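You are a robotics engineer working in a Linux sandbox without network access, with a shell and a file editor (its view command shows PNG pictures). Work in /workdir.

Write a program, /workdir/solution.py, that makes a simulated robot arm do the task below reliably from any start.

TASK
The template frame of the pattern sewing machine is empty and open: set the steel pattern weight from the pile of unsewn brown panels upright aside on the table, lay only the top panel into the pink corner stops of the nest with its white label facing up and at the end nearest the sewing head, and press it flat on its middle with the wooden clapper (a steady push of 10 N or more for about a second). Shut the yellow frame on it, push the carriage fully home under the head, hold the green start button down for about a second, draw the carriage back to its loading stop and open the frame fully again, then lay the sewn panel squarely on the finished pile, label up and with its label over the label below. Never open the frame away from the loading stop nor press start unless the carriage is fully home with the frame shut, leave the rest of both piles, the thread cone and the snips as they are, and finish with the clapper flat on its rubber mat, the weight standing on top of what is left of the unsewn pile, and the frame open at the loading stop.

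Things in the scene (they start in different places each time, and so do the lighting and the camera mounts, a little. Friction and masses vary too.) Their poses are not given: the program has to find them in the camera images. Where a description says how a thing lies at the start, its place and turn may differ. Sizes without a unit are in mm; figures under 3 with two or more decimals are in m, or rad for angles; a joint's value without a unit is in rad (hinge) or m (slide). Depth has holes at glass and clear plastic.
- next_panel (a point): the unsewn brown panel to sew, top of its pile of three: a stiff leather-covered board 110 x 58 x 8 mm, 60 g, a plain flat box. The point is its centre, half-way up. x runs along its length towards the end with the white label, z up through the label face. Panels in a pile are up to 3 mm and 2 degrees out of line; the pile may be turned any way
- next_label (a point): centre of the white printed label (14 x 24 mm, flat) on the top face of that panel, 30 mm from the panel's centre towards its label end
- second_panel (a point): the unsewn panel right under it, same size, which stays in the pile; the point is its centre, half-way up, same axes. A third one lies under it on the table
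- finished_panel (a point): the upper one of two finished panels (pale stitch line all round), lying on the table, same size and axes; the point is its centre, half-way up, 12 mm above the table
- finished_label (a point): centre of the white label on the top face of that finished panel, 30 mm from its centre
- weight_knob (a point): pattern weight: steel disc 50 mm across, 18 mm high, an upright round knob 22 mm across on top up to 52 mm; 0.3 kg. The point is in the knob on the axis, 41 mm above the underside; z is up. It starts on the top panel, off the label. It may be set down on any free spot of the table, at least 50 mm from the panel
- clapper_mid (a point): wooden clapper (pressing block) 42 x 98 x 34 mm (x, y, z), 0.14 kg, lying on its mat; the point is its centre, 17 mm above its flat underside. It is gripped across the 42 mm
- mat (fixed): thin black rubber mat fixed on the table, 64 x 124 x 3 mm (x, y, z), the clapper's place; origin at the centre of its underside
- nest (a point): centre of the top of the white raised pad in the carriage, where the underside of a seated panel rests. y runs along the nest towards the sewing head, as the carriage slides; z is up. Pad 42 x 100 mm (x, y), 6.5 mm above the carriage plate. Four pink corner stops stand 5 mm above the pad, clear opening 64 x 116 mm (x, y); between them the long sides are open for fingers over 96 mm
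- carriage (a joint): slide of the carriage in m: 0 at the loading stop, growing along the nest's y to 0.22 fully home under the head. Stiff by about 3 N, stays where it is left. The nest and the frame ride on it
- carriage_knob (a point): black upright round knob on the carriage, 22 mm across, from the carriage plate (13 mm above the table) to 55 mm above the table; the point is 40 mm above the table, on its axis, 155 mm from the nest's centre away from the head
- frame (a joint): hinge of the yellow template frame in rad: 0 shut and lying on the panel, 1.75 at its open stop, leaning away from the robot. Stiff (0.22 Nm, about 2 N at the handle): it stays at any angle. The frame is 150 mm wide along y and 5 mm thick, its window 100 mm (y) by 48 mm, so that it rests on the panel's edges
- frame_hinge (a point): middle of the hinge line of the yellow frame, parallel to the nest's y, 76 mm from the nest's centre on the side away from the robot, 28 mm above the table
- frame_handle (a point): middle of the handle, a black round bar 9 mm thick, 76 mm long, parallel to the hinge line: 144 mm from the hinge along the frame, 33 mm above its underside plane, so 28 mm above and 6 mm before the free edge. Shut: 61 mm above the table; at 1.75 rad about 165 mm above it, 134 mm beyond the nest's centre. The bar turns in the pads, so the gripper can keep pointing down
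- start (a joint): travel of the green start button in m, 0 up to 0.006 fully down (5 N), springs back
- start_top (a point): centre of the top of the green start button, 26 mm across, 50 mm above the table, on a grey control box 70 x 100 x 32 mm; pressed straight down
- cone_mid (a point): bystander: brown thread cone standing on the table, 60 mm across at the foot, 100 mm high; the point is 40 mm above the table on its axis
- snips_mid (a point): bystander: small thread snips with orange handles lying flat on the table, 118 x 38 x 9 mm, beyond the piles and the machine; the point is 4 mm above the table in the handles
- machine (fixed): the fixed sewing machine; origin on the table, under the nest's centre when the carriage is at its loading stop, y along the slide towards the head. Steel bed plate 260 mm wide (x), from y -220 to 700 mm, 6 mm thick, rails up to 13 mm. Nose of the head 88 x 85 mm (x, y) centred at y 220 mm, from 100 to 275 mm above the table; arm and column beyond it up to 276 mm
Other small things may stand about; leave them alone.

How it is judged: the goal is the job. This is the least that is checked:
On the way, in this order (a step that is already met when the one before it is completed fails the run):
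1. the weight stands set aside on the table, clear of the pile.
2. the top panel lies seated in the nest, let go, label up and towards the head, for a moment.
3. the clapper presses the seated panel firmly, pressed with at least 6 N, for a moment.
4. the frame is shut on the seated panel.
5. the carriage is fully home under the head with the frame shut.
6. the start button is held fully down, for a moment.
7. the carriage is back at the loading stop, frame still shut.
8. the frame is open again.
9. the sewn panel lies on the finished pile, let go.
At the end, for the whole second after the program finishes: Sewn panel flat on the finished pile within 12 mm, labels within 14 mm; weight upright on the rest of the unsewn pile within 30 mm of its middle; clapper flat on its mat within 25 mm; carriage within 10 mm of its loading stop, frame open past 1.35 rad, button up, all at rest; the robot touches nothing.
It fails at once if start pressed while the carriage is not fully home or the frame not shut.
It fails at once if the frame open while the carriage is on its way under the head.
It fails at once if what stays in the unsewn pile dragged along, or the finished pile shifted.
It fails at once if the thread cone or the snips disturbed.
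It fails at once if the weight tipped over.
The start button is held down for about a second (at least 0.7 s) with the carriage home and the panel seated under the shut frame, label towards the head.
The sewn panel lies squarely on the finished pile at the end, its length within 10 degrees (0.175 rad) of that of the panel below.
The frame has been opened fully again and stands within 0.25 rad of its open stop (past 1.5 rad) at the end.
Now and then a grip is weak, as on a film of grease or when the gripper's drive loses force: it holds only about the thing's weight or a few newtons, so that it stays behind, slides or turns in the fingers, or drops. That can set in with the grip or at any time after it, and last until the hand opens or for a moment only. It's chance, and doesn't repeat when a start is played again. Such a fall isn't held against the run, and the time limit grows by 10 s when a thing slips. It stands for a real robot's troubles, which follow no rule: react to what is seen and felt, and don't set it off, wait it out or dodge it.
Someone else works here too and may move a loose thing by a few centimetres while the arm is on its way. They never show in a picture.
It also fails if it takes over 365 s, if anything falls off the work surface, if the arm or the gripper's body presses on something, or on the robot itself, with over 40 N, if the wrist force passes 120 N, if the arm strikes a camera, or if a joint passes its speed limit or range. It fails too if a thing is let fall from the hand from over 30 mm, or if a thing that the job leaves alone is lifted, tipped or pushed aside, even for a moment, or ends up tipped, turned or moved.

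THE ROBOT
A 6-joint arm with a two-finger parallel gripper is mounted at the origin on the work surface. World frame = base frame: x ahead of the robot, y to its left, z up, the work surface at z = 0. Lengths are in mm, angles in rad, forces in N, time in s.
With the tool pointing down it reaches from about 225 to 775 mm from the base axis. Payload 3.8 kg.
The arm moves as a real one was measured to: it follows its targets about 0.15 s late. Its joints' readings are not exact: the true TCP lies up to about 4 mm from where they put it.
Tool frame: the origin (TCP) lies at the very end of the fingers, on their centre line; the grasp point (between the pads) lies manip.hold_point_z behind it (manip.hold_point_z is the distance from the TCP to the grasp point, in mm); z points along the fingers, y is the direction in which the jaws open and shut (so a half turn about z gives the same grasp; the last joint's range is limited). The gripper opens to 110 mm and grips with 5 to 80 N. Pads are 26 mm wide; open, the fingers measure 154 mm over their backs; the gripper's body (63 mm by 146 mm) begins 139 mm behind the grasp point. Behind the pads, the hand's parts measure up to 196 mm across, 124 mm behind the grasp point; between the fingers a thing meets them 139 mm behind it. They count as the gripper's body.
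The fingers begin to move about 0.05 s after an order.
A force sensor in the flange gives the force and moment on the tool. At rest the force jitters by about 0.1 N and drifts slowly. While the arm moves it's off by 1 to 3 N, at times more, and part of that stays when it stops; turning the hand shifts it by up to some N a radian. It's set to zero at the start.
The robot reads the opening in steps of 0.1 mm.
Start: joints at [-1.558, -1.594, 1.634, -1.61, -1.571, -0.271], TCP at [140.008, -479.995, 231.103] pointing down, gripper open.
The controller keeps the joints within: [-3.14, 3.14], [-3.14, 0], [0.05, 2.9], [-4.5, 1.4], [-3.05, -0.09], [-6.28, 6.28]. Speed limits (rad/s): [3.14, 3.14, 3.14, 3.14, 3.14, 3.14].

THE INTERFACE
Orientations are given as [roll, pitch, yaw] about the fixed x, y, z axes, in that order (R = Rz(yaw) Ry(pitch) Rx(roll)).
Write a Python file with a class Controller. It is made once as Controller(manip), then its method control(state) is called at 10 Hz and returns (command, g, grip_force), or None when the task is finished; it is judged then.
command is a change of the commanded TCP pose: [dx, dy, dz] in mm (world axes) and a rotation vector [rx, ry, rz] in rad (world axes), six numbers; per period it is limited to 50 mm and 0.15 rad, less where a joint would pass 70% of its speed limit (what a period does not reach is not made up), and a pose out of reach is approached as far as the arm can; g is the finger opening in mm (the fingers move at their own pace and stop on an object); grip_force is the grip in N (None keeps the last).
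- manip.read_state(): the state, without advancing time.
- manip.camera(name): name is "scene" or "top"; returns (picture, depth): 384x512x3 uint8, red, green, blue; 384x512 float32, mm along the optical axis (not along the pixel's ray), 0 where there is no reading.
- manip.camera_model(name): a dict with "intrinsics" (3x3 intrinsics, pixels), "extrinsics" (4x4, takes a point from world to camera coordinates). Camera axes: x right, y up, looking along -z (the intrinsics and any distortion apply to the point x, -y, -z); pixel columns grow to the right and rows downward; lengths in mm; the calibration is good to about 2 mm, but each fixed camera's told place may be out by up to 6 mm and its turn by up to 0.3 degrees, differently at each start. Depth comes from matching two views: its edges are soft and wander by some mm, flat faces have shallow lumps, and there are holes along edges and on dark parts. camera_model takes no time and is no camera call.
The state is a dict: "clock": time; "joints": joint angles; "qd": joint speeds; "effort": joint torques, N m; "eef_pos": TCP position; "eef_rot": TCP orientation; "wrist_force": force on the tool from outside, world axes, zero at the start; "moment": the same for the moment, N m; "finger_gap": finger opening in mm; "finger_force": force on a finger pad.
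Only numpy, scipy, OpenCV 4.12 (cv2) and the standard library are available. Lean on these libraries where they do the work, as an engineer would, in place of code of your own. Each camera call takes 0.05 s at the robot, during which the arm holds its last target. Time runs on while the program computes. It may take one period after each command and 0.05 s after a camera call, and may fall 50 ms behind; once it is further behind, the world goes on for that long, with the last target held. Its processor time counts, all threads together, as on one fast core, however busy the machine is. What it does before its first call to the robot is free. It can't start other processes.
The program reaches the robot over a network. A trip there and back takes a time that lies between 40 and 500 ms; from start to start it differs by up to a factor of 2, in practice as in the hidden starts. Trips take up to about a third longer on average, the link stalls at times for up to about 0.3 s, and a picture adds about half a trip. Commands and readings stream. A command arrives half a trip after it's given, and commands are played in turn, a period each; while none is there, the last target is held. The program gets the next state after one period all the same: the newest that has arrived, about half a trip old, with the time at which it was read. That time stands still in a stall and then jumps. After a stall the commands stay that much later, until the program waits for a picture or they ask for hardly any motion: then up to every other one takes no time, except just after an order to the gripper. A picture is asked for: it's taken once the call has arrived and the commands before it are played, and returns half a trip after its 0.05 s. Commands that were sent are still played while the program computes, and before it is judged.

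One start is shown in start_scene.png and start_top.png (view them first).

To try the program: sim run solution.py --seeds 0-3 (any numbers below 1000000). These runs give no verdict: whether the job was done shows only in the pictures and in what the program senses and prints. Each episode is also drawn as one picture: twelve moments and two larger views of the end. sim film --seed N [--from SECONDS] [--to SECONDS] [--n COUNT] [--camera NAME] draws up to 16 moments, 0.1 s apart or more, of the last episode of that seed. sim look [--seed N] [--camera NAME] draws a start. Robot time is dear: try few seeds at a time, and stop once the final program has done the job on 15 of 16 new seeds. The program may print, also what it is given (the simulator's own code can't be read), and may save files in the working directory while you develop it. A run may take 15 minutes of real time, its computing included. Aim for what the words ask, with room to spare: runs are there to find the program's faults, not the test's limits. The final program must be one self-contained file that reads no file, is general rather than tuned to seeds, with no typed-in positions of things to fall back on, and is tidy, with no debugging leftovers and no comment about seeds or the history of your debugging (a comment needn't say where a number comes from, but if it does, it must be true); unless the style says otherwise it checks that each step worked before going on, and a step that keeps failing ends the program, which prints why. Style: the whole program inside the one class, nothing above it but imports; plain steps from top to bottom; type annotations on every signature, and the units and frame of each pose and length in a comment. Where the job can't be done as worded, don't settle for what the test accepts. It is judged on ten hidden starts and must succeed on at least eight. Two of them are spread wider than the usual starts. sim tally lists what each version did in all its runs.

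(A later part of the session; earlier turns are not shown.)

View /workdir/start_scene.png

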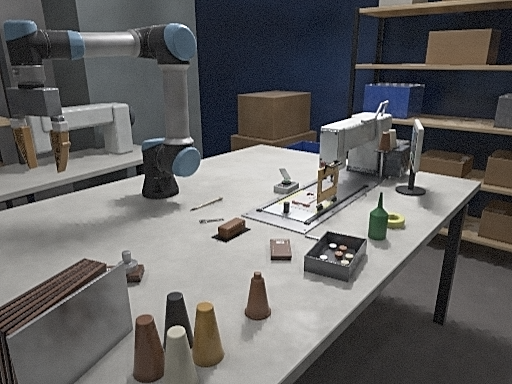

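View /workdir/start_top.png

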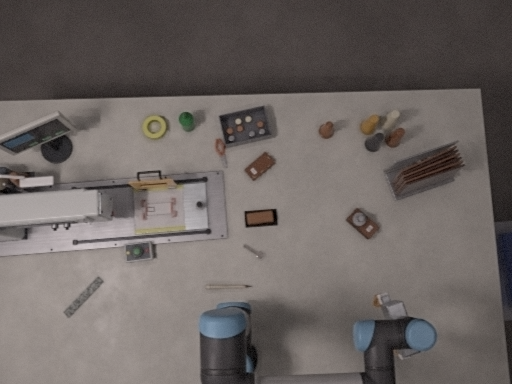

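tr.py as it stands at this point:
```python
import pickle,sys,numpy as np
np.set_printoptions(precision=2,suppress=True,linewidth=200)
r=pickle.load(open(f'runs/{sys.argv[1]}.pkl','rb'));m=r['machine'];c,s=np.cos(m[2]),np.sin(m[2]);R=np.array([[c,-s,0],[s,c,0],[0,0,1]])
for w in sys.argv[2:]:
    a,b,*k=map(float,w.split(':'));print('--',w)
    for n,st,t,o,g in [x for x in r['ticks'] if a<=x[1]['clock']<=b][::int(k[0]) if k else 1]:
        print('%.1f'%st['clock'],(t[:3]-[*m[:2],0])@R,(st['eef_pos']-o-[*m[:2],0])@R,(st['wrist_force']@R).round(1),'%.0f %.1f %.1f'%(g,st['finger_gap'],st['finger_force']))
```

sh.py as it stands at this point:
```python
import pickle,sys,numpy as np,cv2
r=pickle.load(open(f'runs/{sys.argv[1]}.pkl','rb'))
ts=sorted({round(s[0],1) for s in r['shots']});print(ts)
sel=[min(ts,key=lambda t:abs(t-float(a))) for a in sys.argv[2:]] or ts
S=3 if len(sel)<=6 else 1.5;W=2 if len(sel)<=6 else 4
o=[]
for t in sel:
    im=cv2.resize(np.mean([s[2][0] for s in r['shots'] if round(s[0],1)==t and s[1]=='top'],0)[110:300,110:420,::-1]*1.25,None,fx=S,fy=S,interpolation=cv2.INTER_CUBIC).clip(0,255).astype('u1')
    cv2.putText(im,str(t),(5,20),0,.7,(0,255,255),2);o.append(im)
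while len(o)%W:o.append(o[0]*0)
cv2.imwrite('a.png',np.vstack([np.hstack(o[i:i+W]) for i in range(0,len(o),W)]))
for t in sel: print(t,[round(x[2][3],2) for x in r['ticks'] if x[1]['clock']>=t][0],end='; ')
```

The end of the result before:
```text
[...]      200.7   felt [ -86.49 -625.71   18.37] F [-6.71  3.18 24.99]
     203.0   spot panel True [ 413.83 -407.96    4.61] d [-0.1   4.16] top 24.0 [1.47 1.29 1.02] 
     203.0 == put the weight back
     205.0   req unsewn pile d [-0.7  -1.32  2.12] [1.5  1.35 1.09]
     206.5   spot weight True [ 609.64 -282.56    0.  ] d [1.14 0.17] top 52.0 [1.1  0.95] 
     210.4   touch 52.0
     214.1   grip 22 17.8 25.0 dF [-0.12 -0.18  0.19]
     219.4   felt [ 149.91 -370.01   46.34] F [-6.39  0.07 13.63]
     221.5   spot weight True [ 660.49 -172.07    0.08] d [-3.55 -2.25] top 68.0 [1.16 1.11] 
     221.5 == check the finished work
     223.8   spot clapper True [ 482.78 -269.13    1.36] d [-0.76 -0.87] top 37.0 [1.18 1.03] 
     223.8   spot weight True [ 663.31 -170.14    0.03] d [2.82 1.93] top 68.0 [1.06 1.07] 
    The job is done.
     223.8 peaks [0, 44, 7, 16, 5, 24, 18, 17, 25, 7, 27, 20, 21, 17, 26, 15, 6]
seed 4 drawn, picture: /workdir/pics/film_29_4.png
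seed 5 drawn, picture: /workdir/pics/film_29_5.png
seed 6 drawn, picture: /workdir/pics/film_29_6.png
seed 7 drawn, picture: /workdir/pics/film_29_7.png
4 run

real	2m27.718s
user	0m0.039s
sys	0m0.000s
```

```bash
cd /workdir; python3 tr.py 685627 95.5:107.5:3 | cut -c1-110; python3 tr.py 932847 101.5:113.8:3 64:82:4; python3 sh.py 932847 56 58 85 116 133 151
```

View /workdir/a.png

```text
-- 95.5:107.5:3
95.5 [ -79.43 -498.02   17.89] [ -79.42 -498.03   16.79] [5.6 3.4 0.7] 22 40.5 24.8
95.8 [ -79.43 -498.02   32.78] [ -79.53 -497.92   17.22] [ 5.2  2.8 -1.6] 22 40.5 24.8
96.1 [ -79.43 -498.02   55.51] [ -79.53 -497.92   28.98] [ 5.7  3.1 -1.8] 22 39.9 25.0
96.4 [ -79.43 -498.02   70.39] [ -79.45 -498.02   50.62] [ 5.2  3.2 -1.6] 22 39.9 25.0
96.7 [ -79.43 -498.02   71.5 ] [ -79.43 -498.02   67.44] [ 5.1  3.6 -1.5] 22 39.9 25.0
97.0 [ -79.44 -493.06   71.5 ] [ -79.47 -497.98   71.32] [ 4.9  2.6 -2. ] 22 39.9 25.0
97.3 [ -79.48 -467.75   71.5 ] [ -79.51 -494.97   71.4 ] [ 5.2  2.7 -2. ] 22 39.9 25.0
97.6 [ -79.55 -423.89   71.5 ] [ -79.47 -473.7    71.41] [ 4.2  2.  -1.5] 22 39.9 25.0
97.9 [ -79.64 -366.78   71.5 ] [ -79.38 -434.89   71.45] [ 4.3  2.7 -0.8] 22 39.9 25.0
98.2 [ -79.73 -303.31   71.5 ] [ -79.29 -380.64   71.45] [ 6.1  3.4 -2.1] 22 39.9 25.0
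98.5 [ -79.83 -241.13   71.5 ] [ -79.26 -318.41   71.45] [ 5.   2.9 -2.1] 22 39.9 25.0
98.8 [ -79.91 -187.73   71.5 ] [ -79.4  -253.99   71.44] [ 5.7  3.2 -1.8] 22 39.9 25.0
99.1 [ -79.97 -149.57   71.5 ] [ -79.65 -201.2    71.43] [ 6.5  2.5 -1.4] 22 39.9 25.0
99.4 [ -80.   -131.24   71.5 ] [ -79.93 -161.46   71.42] [ 5.2  2.3 -1.8] 22 39.9 25.0
99.7 [ -73.66 -119.71   71.5 ] [ -80.06 -136.64   71.41] [ 4.9  3.2 -1.4] 22 39.9 25.0
100.0 [-45.75 -74.39  71.5 ] [ -77.75 -126.47   71.42] [ 4.7  1.7 -1.2] 22 39.9 25.0
100.3 [-13.93 -22.7   71.5 ] [-57.09 -93.44  71.7 ] [ 4.6  3.1 -1.4] 22 39.9 25.0
100.6 [-0.14 -0.32 71.5 ] [-33.83 -55.84  71.77] [ 4.9  2.7 -1.7] 22 39.9 25.0
100.9 [-0.14 -0.32 65.5 ] [-5.34 -8.74 71.39] [ 5.4  3.4 -1.4] 22 39.9 25.0
101.2 [-0.14 -0.32 65.5 ] [-0.41 -0.6  67.61] [ 5.1  2.6 -1.9] 22 39.9 25.0
101.5 [-0.14 -0.32 65.5 ] [-0.25 -0.36 65.43] [ 4.9  2.7 -0.9] 22 39.9 25.0
101.8 [-0.14 -0.32 59.33] [-0.24 -0.35 65.37] [ 4.5  2.5 -0.7] 22 39.9 25.0
102.1 [-0.14 -0.32 48.43] [-0.19 -0.33 61.44] [ 5.6  2.5 -1. ] 22 39.9 25.0
102.4 [-0.14 -0.32 45.  ] [-0.25 -0.35 51.03] [ 5.3  2.4 -0.9] 22 39.9 25.0
102.7 [-0.14 -0.32 43.5 ] [-0.27 -0.36 45.45] [ 5.2  3.1 -1.9] 22 39.9 25.0
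103.0 [-0.14 -0.32 42.  ] [-0.24 -0.35 43.83] [ 5.3  3.2 -1.8] 22 39.9 25.0
103.3 [-0.14 -0.32 40.5 ] [-0.25 -0.35 42.29] [ 5.2  2.6 -1.1] 22 39.9 25.0
103.6 [-0.14 -0.32 39.  ] [-0.1  -0.27 41.05] [4.  2.9 2.6] 22 39.9 25.0
103.9 [-0.14 -0.32 37.5 ] [-0.08 -0.25 39.57] [4.2 2.6 3.1] 22 40.0 25.0
104.2 [-0.14 -0.32 36.5 ] [-0.07 -0.25 38.12] [4.3 3.9 3. ] 22 40.1 25.0
104.5 [-0.14 -0.32 36.5 ] [-0.08 -0.26 36.79] [4.9 2.7 2.9] 22 40.2 25.0
104.8 [-0.14 -0.32 40.68] [-0.07 -0.26 36.68] [4.8 2.9 3.1] 22 40.2 25.0
105.1 [-0.14 -0.32 40.68] [-0.27 -0.36 38.85] [ 5.4  3.2 -1.2] 22 40.2 25.0
105.4 [-0.14 -0.32 40.68] [-0.24 -0.35 40.54] [ 5.5  2.7 -1.7] 22 40.2 25.0
105.7 [-0.14 -0.32 38.28] [-0.24 -0.36 40.55] [ 5.7  3.1 -1.8] 22 40.2 25.0
106.0 [-0.14 -0.32 35.88] [-0.24 -0.36 38.79] [ 5.3  2.6 -1.1] 22 40.2 25.0
106.3 [-0.14 -0.32 33.48] [-0.14 -0.32 36.55] [4.5 3.  3. ] 22 40.2 25.0
106.6 [-0.14 -0.32 31.08] [-0.09 -0.25 34.29] [4.6 2.4 2.9] 22 40.3 25.0
106.9 [-0.14 -0.32 31.08] [ 0.82  0.01 33.28] [-0.   1.5 25.9] 22 40.5 25.0
107.2 [-0.14 -0.32 31.08] [ 1.05  0.1  33.15] [-2.4  1.  31.1] 22 40.5 25.0
-- 101.5:113.8:3
101.6 [ -83.43 -416.02   20.31] [ -83.37 -416.02   16.4 ] [-2.2 -5.6  0. ] 22 40.0 24.3
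101.9 [ -83.43 -416.02   38.09] [ -83.37 -416.02   16.41] [-2.3 -5.6 -0.1] 22 40.0 24.3
102.2 [ -83.43 -416.02   60.32] [ -83.57 -415.91   18.85] [-3.  -5.4 -2.1] 22 40.0 24.3
102.5 [ -83.43 -416.02   73.97] [ -83.52 -415.95   32.71] [-3.1 -5.7 -2.4] 22 40.0 24.3
102.8 [ -83.43 -416.02   74.97] [ -83.44 -416.     53.86] [-3.  -5.5 -1.5] 22 40.0 24.3
103.1 [ -83.41 -414.42   74.97] [ -83.42 -416.02   71.27] [-2.8 -5.4 -1. ] 22 40.0 24.3
103.4 [ -83.14 -391.17   74.97] [ -83.47 -415.91   74.78] [-2.8 -6.  -1.6] 22 40.0 24.3
103.7 [ -82.58 -344.51   74.97] [ -83.38 -407.     74.85] [-3.2 -6.3 -1.2] 22 40.0 24.3
103.9 [ -81.85 -283.7    74.97] [ -83.06 -387.44   74.85] [-2.6 -6.1 -1.4] 22 40.0 24.3
104.3 [ -81.09 -220.76   74.97] [ -81.92 -317.24   74.88] [-2.9 -5.6 -1.5] 22 40.0 24.3
104.6 [ -80.46 -168.18   74.97] [ -81.14 -258.05   74.89] [-3.7 -6.2 -2.1] 22 40.0 24.3
104.9 [ -80.08 -136.35   74.97] [ -80.53 -198.46   74.9 ] [-4.  -5.6 -0.6] 22 40.0 24.3
105.2 [ -78.38 -127.37   74.97] [ -80.21 -153.6    74.89] [-3.3 -5.7 -0.8] 22 40.0 24.3
105.5 [-56.66 -92.02  74.97] [ -80.04 -131.79   74.86] [-4.3 -5.8 -2.1] 22 40.0 24.3
105.8 [-23.5  -38.05  74.97] [ -70.04 -114.05   75.  ] [-4.2 -5.6 -0.9] 22 40.0 24.3
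106.1 [-1.78 -2.7  74.97] [-42.95 -70.52  75.19] [-4.2 -5.5 -1.3] 22 40.0 24.3
106.4 [-0.16 -0.07 65.5 ] [-11.69 -19.26  75.  ] [-3.1 -4.7 -2.1] 22 40.0 24.3
106.7 [-0.16 -0.07 65.5 ] [-0.71 -0.93 72.19] [-3.5 -5.7 -0.7] 22 40.0 24.3
107.0 [-0.16 -0.07 65.5 ] [-0.29 -0.11 65.57] [-3.2 -5.6 -1.8] 22 40.0 24.3
107.3 [-0.16 -0.07 62.57] [-0.25 -0.1  65.37] [-3.6 -5.5 -1.5] 22 40.0 24.3
107.6 [-0.16 -0.07 51.67] [-0.22 -0.08 64.89] [-3.6 -6.  -0.8] 22 40.0 24.3
107.9 [-0.16 -0.07 45.5 ] [-0.22 -0.08 57.59] [-3.7 -5.  -1.4] 22 40.0 24.3
108.2 [-0.16 -0.07 44.  ] [-0.29 -0.1  48.35] [-3.5 -5.  -1.7] 22 40.0 24.3
108.5 [-0.16 -0.07 42.5 ] [-0.27 -0.09 44.76] [-3.7 -5.5 -1.4] 22 40.0 24.3
108.8 [-0.16 -0.07 41.  ] [-0.25 -0.09 43.23] [-4.1 -5.3 -1. ] 22 40.0 24.3
109.1 [-0.16 -0.07 39.5 ] [-0.26 -0.09 41.72] [-3.3 -5.8 -1.1] 22 40.0 24.3
109.4 [-0.16 -0.07 38.  ] [-0.13 -0.02 40.53] [-4.5 -5.6  2.7] 22 40.0 24.3
109.7 [-0.16 -0.07 36.5 ] [-0.13  0.   38.96] [-4.5 -5.6  2.7] 22 40.1 24.3
110.0 [-0.16 -0.07 36.5 ] [-0.12 -0.01 37.46] [-5.  -5.1  2.5] 22 40.2 24.3
110.3 [-0.16 -0.07 36.5 ] [-0.13 -0.01 36.67] [-4.6 -5.4  2.7] 22 40.2 24.3
110.6 [-0.16 -0.07 40.66] [-0.12 -0.01 36.64] [-4.6 -5.   3. ] 22 40.2 24.3
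110.9 [-0.16 -0.07 40.66] [-0.24 -0.09 39.24] [-3.5 -5.1 -0.8] 22 40.2 24.3
111.2 [-0.16 -0.07 40.66] [-0.25 -0.08 40.51] [-3.2 -5.4 -1.7] 22 40.2 24.3
111.5 [-0.16 -0.07 38.26] [-0.25 -0.09 40.53] [-3.4 -5.2 -1.8] 22 40.2 24.3
111.8 [-0.16 -0.07 35.86] [-0.25 -0.09 39.46] [-3.5 -5.5 -2. ] 22 40.2 24.3
112.1 [-0.16 -0.07 33.46] [-0.26 -0.09 37.22] [-3.8 -5.2 -1.3] 22 40.2 24.3
112.4 [-0.16 -0.07 31.06] [-0.13 -0.01 35.03] [-4.2 -5.1  2.2] 22 40.3 24.3
112.7 [-0.16 -0.07 28.66] [-0.13  0.   32.57] [-5.  -5.3  2.4] 22 40.5 24.3
113.0 [-0.16 -0.07 27.86] [ 0.18  0.07 30.6 ] [-7.4 -6.1 13.7] 22 40.6 25.0
113.3 [-0.16 -0.07 27.86] [ 1.    0.3  30.12] [-10.9  -7.7  30.5] 22 40.6 25.0
113.6 [-0.16 -0.07 27.86] [ 1.07  0.33 30.1 ] [-11.5  -7.4  31.3] 57 40.6 25.0
-- 64:82:4
64.0 [ -57.46 -744.98   18.68] [ -57.47 -744.95   18.96] [-2.3  0.6 -0.1] 88 87.9 0.0
64.4 [ -57.46 -744.98   18.68] [ -57.46 -744.97   18.66] [-2.5  0.6  0.2] 60 82.9 0.0
64.8 [ -57.46 -744.98   18.68] [ -57.45 -744.97   18.68] [-2.2  1.1 -0.3] 38 55.4 25.4
65.2 [ -57.46 -744.98   28.26] [ -57.45 -744.98   18.68] [-2.3  0.8 -0.1] 38 55.4 25.0
65.6 [ -57.46 -744.98   57.99] [ -57.53 -744.87   26.67] [-2.7  0.5 -1.5] 38 55.4 25.0
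66.0 [ -57.46 -744.98   74.23] [ -57.44 -744.99   55.5 ] [-2.7  0.2 -1.3] 38 55.4 25.0
66.4 [ -57.46 -744.98   74.23] [ -57.44 -745.01   73.15] [-1.8  0.5 -1. ] 38 55.4 25.0
66.8 [ -57.92 -732.52   74.23] [ -57.48 -744.83   74.14] [-1.9  0.5 -0.6] 38 55.4 25.0
67.2 [ -59.25 -696.17   74.23] [ -57.89 -734.08   74.13] [-1.5 -0.2 -0.2] 38 55.4 25.0
67.6 [ -61.35 -638.85   74.23] [ -59.07 -699.95   74.17] [-2.5 -0.4 -0.9] 38 55.4 25.0
68.0 [ -64.05 -565.22   74.23] [ -60.99 -644.55   74.24] [-3.3 -0.3  0.7] 38 55.4 25.0
68.4 [ -67.13 -481.25   74.23] [ -63.4  -575.61   74.28] [-4.1  0.3  0.2] 38 53.4 26.5
68.8 [ -70.33 -393.73   74.23] [ -66.43 -491.87   74.27] [-5.6  1.3  0.4] 38 51.5 25.0
69.2 [ -73.41 -309.75   74.23] [ -68.84 -423.56   74.24] [-4.3 -1.3 -0.3] 38 51.5 25.0
69.6 [ -76.11 -236.13   74.23] [ -71.77 -343.16   74.21] [-5.5 -3.3 -0.3] 38 51.5 25.0
70.0 [ -78.21 -178.81   74.23] [ -74.91 -260.3    74.19] [-4.3 -3.6 -0.1] 38 51.5 25.0
70.4 [ -79.54 -142.46   74.23] [ -77.38 -196.95   74.18] [-3.5 -5.1 -0.8] 38 51.5 25.0
70.8 [ -80.   -130.     74.23] [ -79.08 -153.74   74.19] [-4.2 -5.6 -0.5] 38 51.5 25.0
71.2 [-56.62 -92.    74.23] [ -79.96 -132.17   74.17] [-3.3 -4.8 -0.6] 38 51.5 25.0
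71.6 [-13.81 -22.43  74.23] [ -68.12 -111.07   74.32] [-4.1 -5.3  0.4] 38 51.5 25.0
72.0 [ 0.   -1.91 73.33] [-27.44 -45.45  74.47] [-3.5 -5.4 -1.1] 38 51.5 25.0
72.4 [  0.   -39.    55.86] [-1.56 -2.73 74.12] [-3.3 -4.4 -0.8] 38 51.5 25.0
72.8 [  0.   -76.09  38.4 ] [  0.07 -20.84  64.36] [-3.6 -4.9 -0.3] 38 51.5 25.0
73.2 [  0.  -78.   37.5] [  0.02 -65.92  43.11] [-3.5 -5.8 -0.7] 38 51.5 25.0
73.6 [  0.  -78.   37.5] [ -0.06 -77.89  37.48] [-3.4 -4.9 -0.5] 38 51.5 25.0
74.0 [ -0.  -79.5  37.5] [ -0.05 -78.    37.43] [-3.5 -4.9 -0.4] 38 51.5 25.0
74.4 [ -0.  -81.5  37.5] [ -0.05 -79.31  37.43] [-4.2 -4.7 -0.6] 38 51.5 25.0
74.8 [ -0.  -83.5  37.5] [ -0.05 -81.32  37.44] [-3.6 -5.5 -0.8] 38 51.5 25.0
75.2 [ -0.  -85.5  37.5] [ -0.06 -83.32  37.42] [-3.6 -6.  -1.1] 38 51.5 25.0
75.6 [ -0.  -87.5  37.5] [ -0.04 -85.32  37.44] [-4.2 -4.8 -0.7] 38 51.5 25.0
76.0 [ -0.  -89.5  37.5] [ -0.05 -87.27  37.43] [-3.6 -4.8 -1.4] 38 51.5 25.0
76.4 [ -0.  -91.5  37.5] [ -0.05 -89.32  37.43] [-3.5 -5.  -0.9] 38 51.5 25.0
76.8 [ -0.  -93.5  37.5] [ -0.04 -91.32  37.44] [-3.2 -4.5 -1.1] 38 51.5 25.0
77.2 [ -0.  -95.5  37.5] [ -0.05 -93.32  37.43] [-3.6 -5.6 -0.7] 38 51.5 25.0
77.6 [ -0.  -97.5  37.5] [ -0.05 -95.08  37.46] [-3.6 -2.5 -1.1] 38 51.5 25.0
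78.0 [ -0.  -97.5  37.5] [ -0.09 -95.95  37.53] [-3.1  5.  -0.2] 38 51.5 25.0
78.4 [ -0.   -95.27  37.5 ] [ -0.1  -96.04  37.55] [-2.4  5.5 -0.4] 38 51.5 25.0
78.8 [ -0.   -51.98  37.5 ] [ -0.09 -94.79  37.47] [-3.8 -6.6  0.1] 38 51.5 25.0
79.2 [-0.   -8.68 37.5 ] [  0.11 -59.31  37.45] [-4.9 -5.9 -0.8] 38 51.5 25.0
79.6 [-0.   -6.45 32.75] [ -0.02 -12.3   37.44] [-3.8 -4.8 -0.5] 38 51.5 25.0
80.0 [-0.   -6.45 26.5 ] [ 0.05 -6.47 33.86] [-3.2 -5.5 -0. ] 38 51.5 25.0
80.4 [-0.   -6.45 24.5 ] [-0.06 -6.47 26.65] [-3.3 -5.5 -0. ] 38 51.5 25.0
80.8 [-0.   -6.45 22.5 ] [-0.04 -6.46 24.63] [-3.3 -6.  -0.3] 38 51.5 25.0
81.2 [-0.   -6.45 21.  ] [ 0.22 -6.4  23.08] [-4.8 -6.2  6.9] 38 52.0 25.0
81.6 [-0.   -6.45 21.  ] [ 0.75 -6.23 22.36] [-7.6 -6.6 18.8] 38 52.6 25.0
82.0 [-0.   -6.45 23.26] [ 0.78 -6.22 22.34] [-8.  -6.7 19.4] 69 52.6 25.0
[0.6, 36.6, 40.6, 56.4, 57.9, 84.9, 93.5, 116.6, 118.4, 133.6, 135.4, 151.4, 153.2]
56.4 1.55; 57.9 1.63; 84.9 4.69; 116.6 4.69; 133.6 5.0; 151.4 5.1;
```

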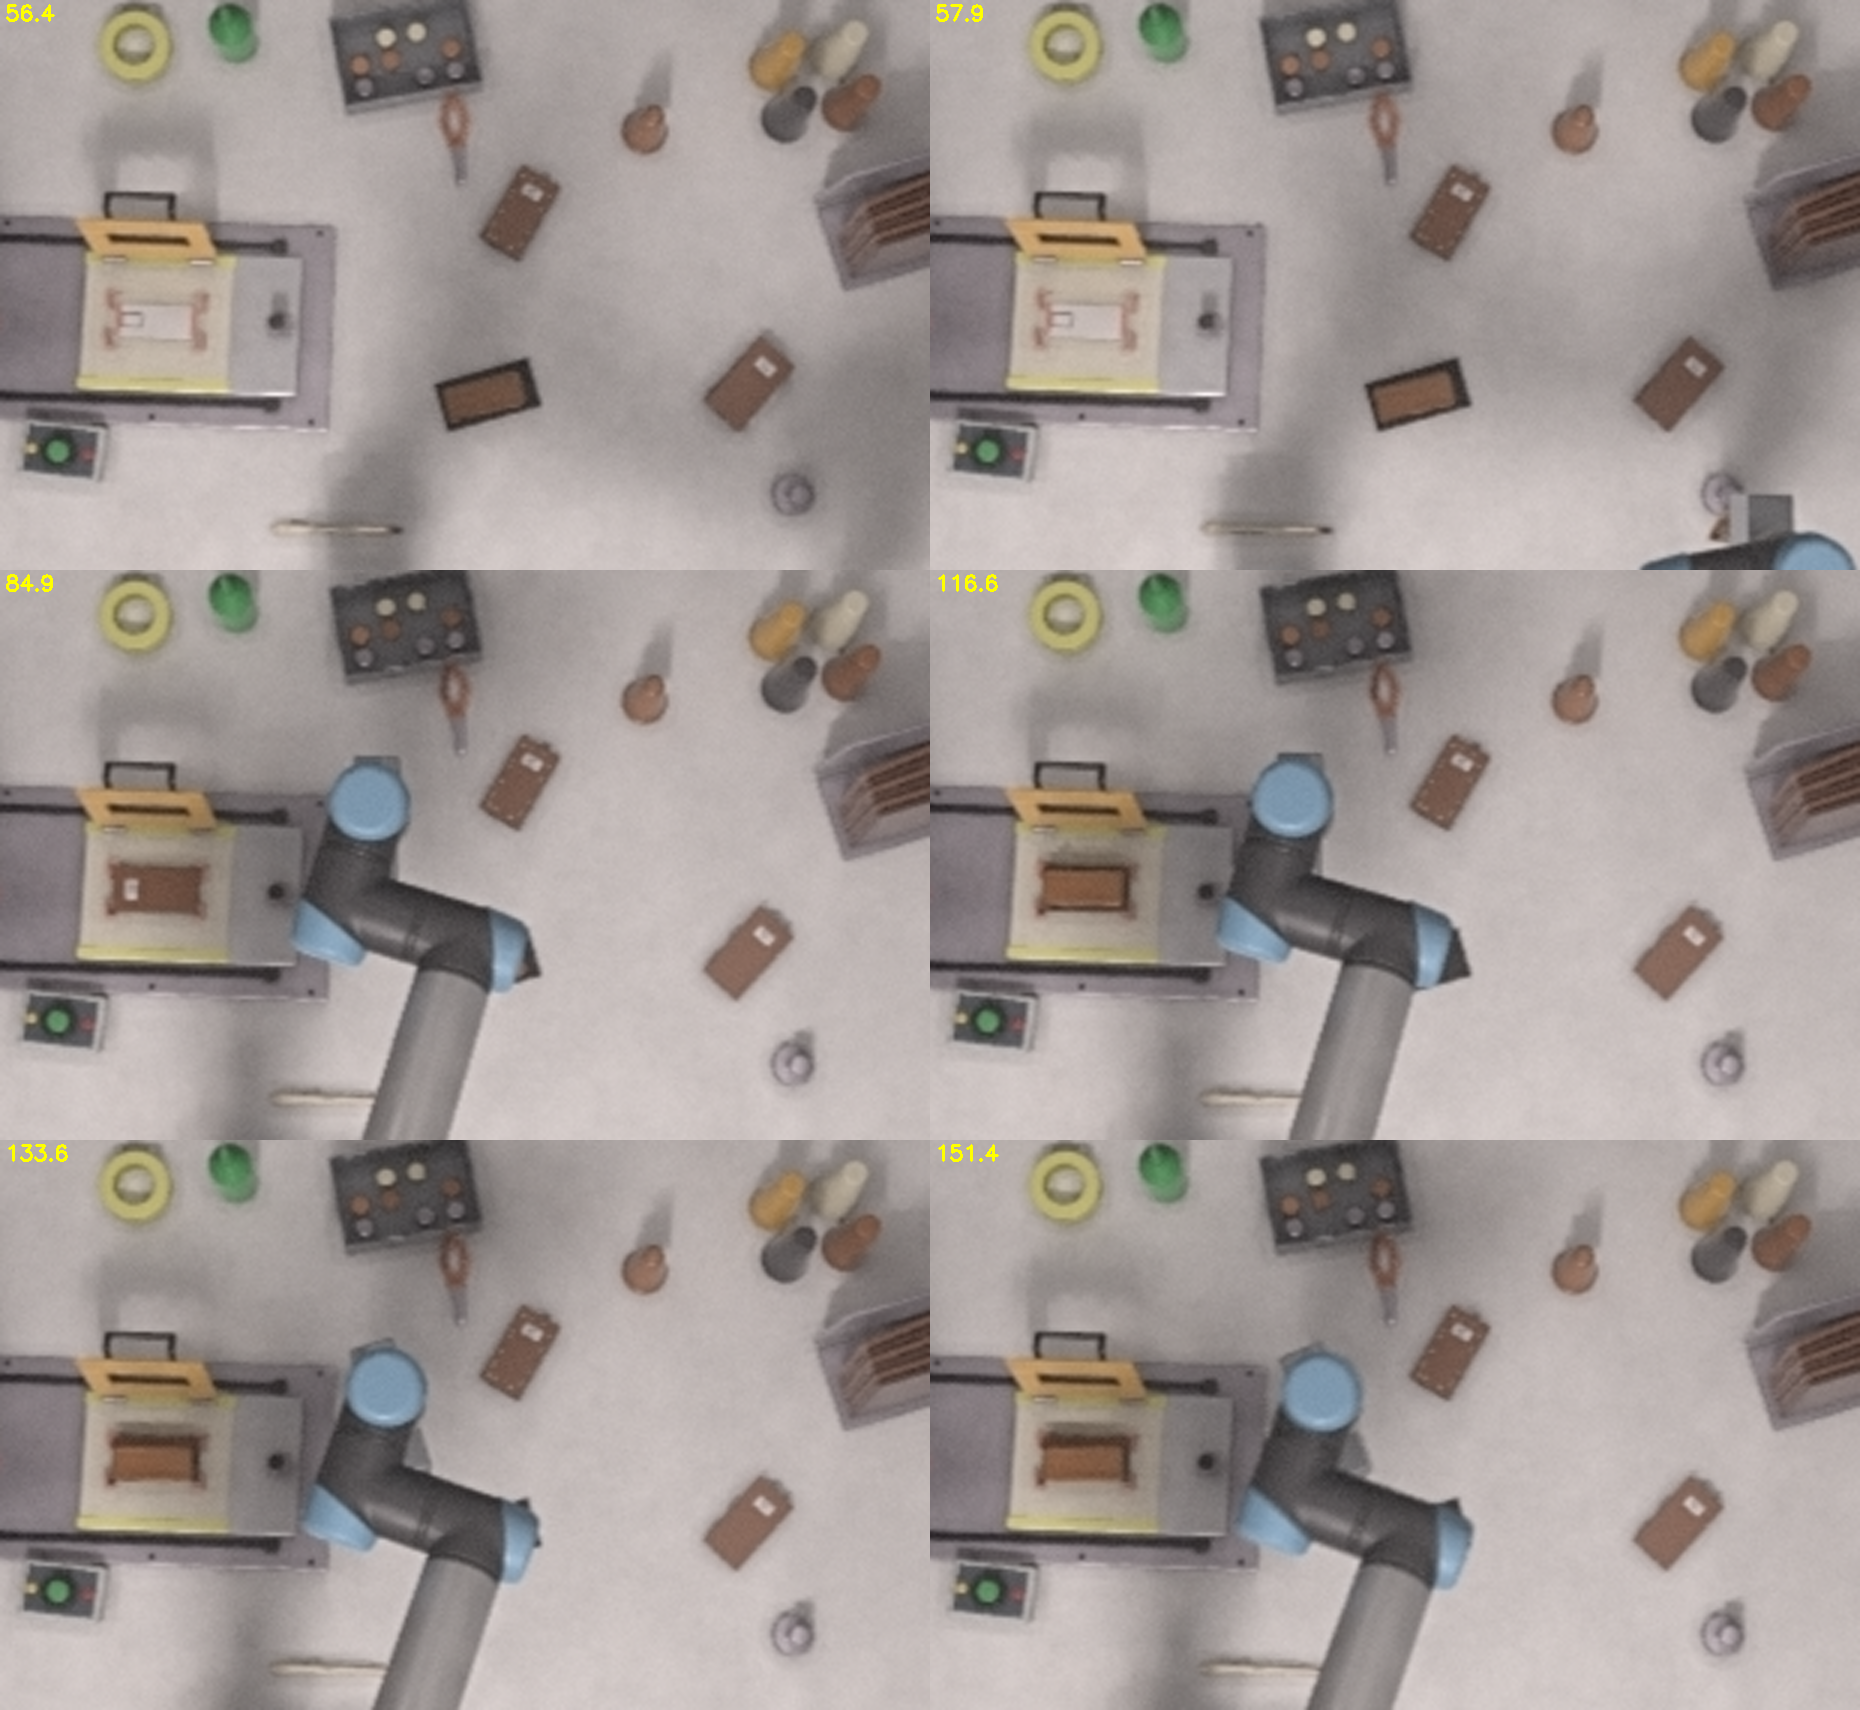

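```bash
cd /workdir; python3 tr.py 932847 13.5:17:2 29.5:32:2 153:153.1| cut -c1-110;  python3 tr.py 694963 14.5:17.6:2 30.4:32.8:2
```

```text
-- 13.5:17:2
13.6 [  -2.06 -155.01   35.  ] [  -2.04 -155.     35.  ] [-1.6  0.1 -0.2] 64 64.0 0.0
13.8 [  -2.06 -155.01   35.  ] [  -2.05 -155.     34.99] [-0.1  0.2  0.7] 64 64.0 0.0
13.9 [  -2.06 -155.01   35.  ] [  -2.04 -155.01   35.  ] [-0.4 -0.3  0.2] 64 64.0 0.0
14.1 [  -2.06 -155.01   35.  ] [  -2.05 -155.     34.99] [ 0.3 -0.8  0.4] 64 64.0 0.0
14.3 [  -2.06 -155.01   35.  ] [  -2.06 -155.01   34.99] [ 0.8 -0.4  0.4] 64 64.0 0.0
14.6 [  -2.06 -155.01   35.  ] [  -2.05 -155.01   35.  ] [ 0.2 -0.5  0.3] 64 64.0 0.0
14.6 [  -2.06 -155.01   35.  ] [  -2.05 -155.     35.  ] [ 0.7 -0.2  0.4] 57 64.0 0.0
14.9 [  -2.06 -155.01   35.  ] [  -2.05 -155.     35.  ] [ 0.4 -0.7  0.3] 43 64.0 0.0
15.2 [  -2.06 -155.01   35.  ] [  -2.05 -155.01   34.99] [ 0.5 -0.5  0.5] 29 58.1 0.0
15.3 [  -2.06 -155.01   35.  ] [  -2.04 -155.02   35.  ] [ 0.5 -0.4  0.5] 15 44.5 0.0
15.5 [  -2.06 -155.01   35.  ] [  -2.05 -155.     35.  ] [ 0.4 -0.4  0.6] 2 30.5 0.0
15.8 [  -2.06 -155.01   35.  ] [  -0.11 -155.01   35.56] [ 20.7   1.3 -11.4] 2 19.3 20.0
15.9 [   0.26 -155.     35.  ] [  -0.11 -155.01   35.54] [ 20.7   1.4 -11.4] 2 19.3 20.0
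16.1 [   0.26 -155.     35.  ] [  -0.11 -155.01   35.55] [ 20.8   1.5 -11.4] 2 19.3 20.0
16.3 [   0.26 -155.     35.  ] [   0.21 -155.01   35.43] [7.  0.1 0.1] 2 19.3 20.0
16.5 [   0.26 -155.     35.  ] [   0.42 -155.     35.38] [-1.1 -0.5  6.8] 2 19.3 20.0
16.7 [   0.26 -155.     35.  ] [   0.43 -155.     35.37] [-1.8 -0.6  7.4] 35 19.3 20.0
16.9 [   0.26 -155.     35.  ] [   0.29 -154.99   35.1 ] [ 0.9 -0.1 -0. ] 35 30.6 0.0
-- 29.5:32:2
29.6 [-0.5 -0.  15. ] [-0.49  0.01 19.19] [ 0.9 -0.1 -0. ] 60 60.0 0.0
29.7 [-0.5 -0.  15. ] [-0.5   0.   16.27] [ 0.6 -0.7  0.2] 60 60.0 0.0
29.9 [-0.5 -0.  15. ] [-0.51 -0.   15.07] [ 0.5 -0.1  0.5] 60 60.0 0.0
30.1 [-0.5 -0.  15. ] [-0.49 -0.01 15.  ] [ 0.1 -0.   0.7] 60 60.0 0.0
30.3 [-0.5 -0.  15. ] [-0.48 -0.   15.  ] [ 0.3 -0.1  1.3] 46 60.0 0.0
30.6 [-0.5 -0.  15. ] [-0.5  -0.   14.99] [ 0.3 -0.4  0.9] 32 59.4 0.0
30.8 [-0.5 -0.  15. ] [-0.5  -0.   14.99] [-0.1 -0.2  0.7] 22 46.4 0.0
30.8 [-0.5 -0.  15. ] [-0.19 -0.   15.11] [ 4.5  0.3 -1.5] 22 40.1 6.6
31.1 [-0.08 -0.   15.  ] [-0.11 -0.01 15.1 ] [ 3.7 -0.1 -0.8] 22 39.5 20.0
31.4 [ 0.32  0.   15.  ] [-0.11 -0.01 15.09] [ 3.6  0.5 -0.9] 22 39.5 20.0
31.5 [ 0.32  0.   15.  ] [-0.04 -0.04 15.09] [ 1.8 -0.3  0.5] 22 39.5 20.0
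31.8 [ 0.32  0.   15.  ] [ 0.07 -0.06 15.06] [-1.9 -0.9  3.1] 22 39.5 20.0
31.9 [ 0.32  0.   15.  ] [ 0.11 -0.05 15.05] [-3.4 -1.5  4.1] 55 39.5 20.0
-- 153:153.1
153.0 [   5.58 -436.89  100.  ] [  10.51 -412.51  100.  ] [-2.9 -6.5 -0.4] 80 79.7 0.0
153.1 [   5.58 -436.89  100.  ] [   7.9  -425.73   99.98] [-1.5 -6.4  0.3] 80 79.7 0.0
-- 14.5:17.6:2
14.6 [  -1.3  -154.99   35.  ] [  -1.31 -154.99   34.99] [-0.9 -4.3  0.5] 64 64.0 0.0
14.8 [  -1.3  -154.99   35.  ] [  -1.31 -154.99   34.98] [-0.5 -4.5 -0.1] 64 64.0 0.0
14.9 [  -1.3  -154.99   35.  ] [  -1.3  -154.99   35.  ] [-0.2 -4.6 -0.5] 64 64.0 0.0
15.2 [  -1.3  -154.99   35.  ] [  -1.3  -154.99   35.  ] [ 0.7 -4.  -0.3] 64 64.0 0.0
15.3 [  -1.3  -154.99   35.  ] [  -1.3  -154.99   34.99] [ 0.5 -4.2 -0.3] 64 64.0 0.0
15.6 [  -1.3  -154.99   35.  ] [  -1.31 -154.99   34.99] [ 1.4 -4.8 -0.3] 64 64.0 0.0
15.8 [  -1.3  -154.99   35.  ] [  -1.31 -154.98   35.  ] [ 1.3 -5.1 -0.1] 64 64.0 0.0
16.0 [  -1.3  -154.99   35.  ] [  -1.3  -154.99   35.  ] [ 1.  -4.7 -0. ] 57 64.0 0.0
16.2 [  -1.3  -154.99   35.  ] [  -1.31 -154.99   34.98] [ 1.1 -4.9  0.2] 43 64.0 0.0
16.4 [  -1.3  -154.99   35.  ] [  -1.3  -154.99   34.99] [ 1.1 -4.7  0. ] 29 52.5 0.0
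16.6 [  -1.3  -154.99   35.  ] [  -1.31 -154.99   34.99] [ 1.2 -4.4 -0.1] 15 38.5 0.0
16.8 [  -1.3  -154.99   35.  ] [  -1.3  -154.99   35.  ] [ 1.1 -4.5 -0.4] 2 24.1 0.2
16.9 [  -0.2 -155.    35. ] [  -0.32 -155.     35.25] [10.7 -3.7 -5.4] 2 19.3 20.0
17.2 [  -0.2 -155.    35. ] [  -0.32 -155.01   35.24] [10.8 -3.5 -4.9] 2 19.3 20.0
17.4 [  -0.2 -155.    35. ] [  -0.1  -155.05   35.18] [ 2.9 -4.5  1.1] 35 19.3 20.0
17.6 [  -0.2 -155.    35. ] [  -0.05 -155.05   35.17] [ 0.9 -4.9  2.2] 35 19.3 20.0
-- 30.4:32.8:2
30.4 [ 1.35 -0.01 15.  ] [ 1.34 -0.02 17.09] [ 1.5 -4.7  0.6] 60 60.0 0.0
30.7 [ 1.35 -0.01 15.  ] [ 1.32 -0.01 15.14] [ 1.5 -4.4  0.5] 60 60.0 0.0
30.9 [ 1.35 -0.01 15.  ] [ 1.35 -0.01 15.01] [ 1.1 -4.   0.4] 60 60.0 0.0
31.1 [ 1.35 -0.01 15.  ] [ 1.34 -0.01 14.99] [ 1.4 -4.6 -0.1] 46 60.0 0.0
31.3 [ 1.35 -0.01 15.  ] [ 1.35 -0.01 14.99] [ 1.1 -4.5  0.3] 32 55.7 0.0
31.5 [ 1.35 -0.01 15.  ] [ 0.56  0.02 14.71] [-8.7 -4.9  2.9] 22 41.2 5.2
31.7 [ 0.04 -0.   15.  ] [-0.05  0.06 14.56] [-10.1  -6.4   5. ] 22 39.5 20.0
31.9 [ 0.04 -0.   15.  ] [-0.06  0.06 14.57] [-9.5 -6.2  5.1] 22 39.5 20.0
32.1 [ 0.04 -0.   15.  ] [-0.28  0.06 14.63] [-1.6 -4.8 -1.2] 22 39.5 20.0
32.3 [ 0.04 -0.   15.  ] [-0.34  0.04 14.64] [ 0.9 -4.6 -2.5] 22 39.5 20.0
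32.5 [ 0.04 -0.   15.  ] [-0.33  0.04 14.65] [ 1.  -4.4 -2.6] 22 39.5 20.0
32.7 [ 0.04 -0.   15.  ] [-0.34  0.03 14.64] [ 0.9 -4.2 -2.5] 55 39.5 20.0
```

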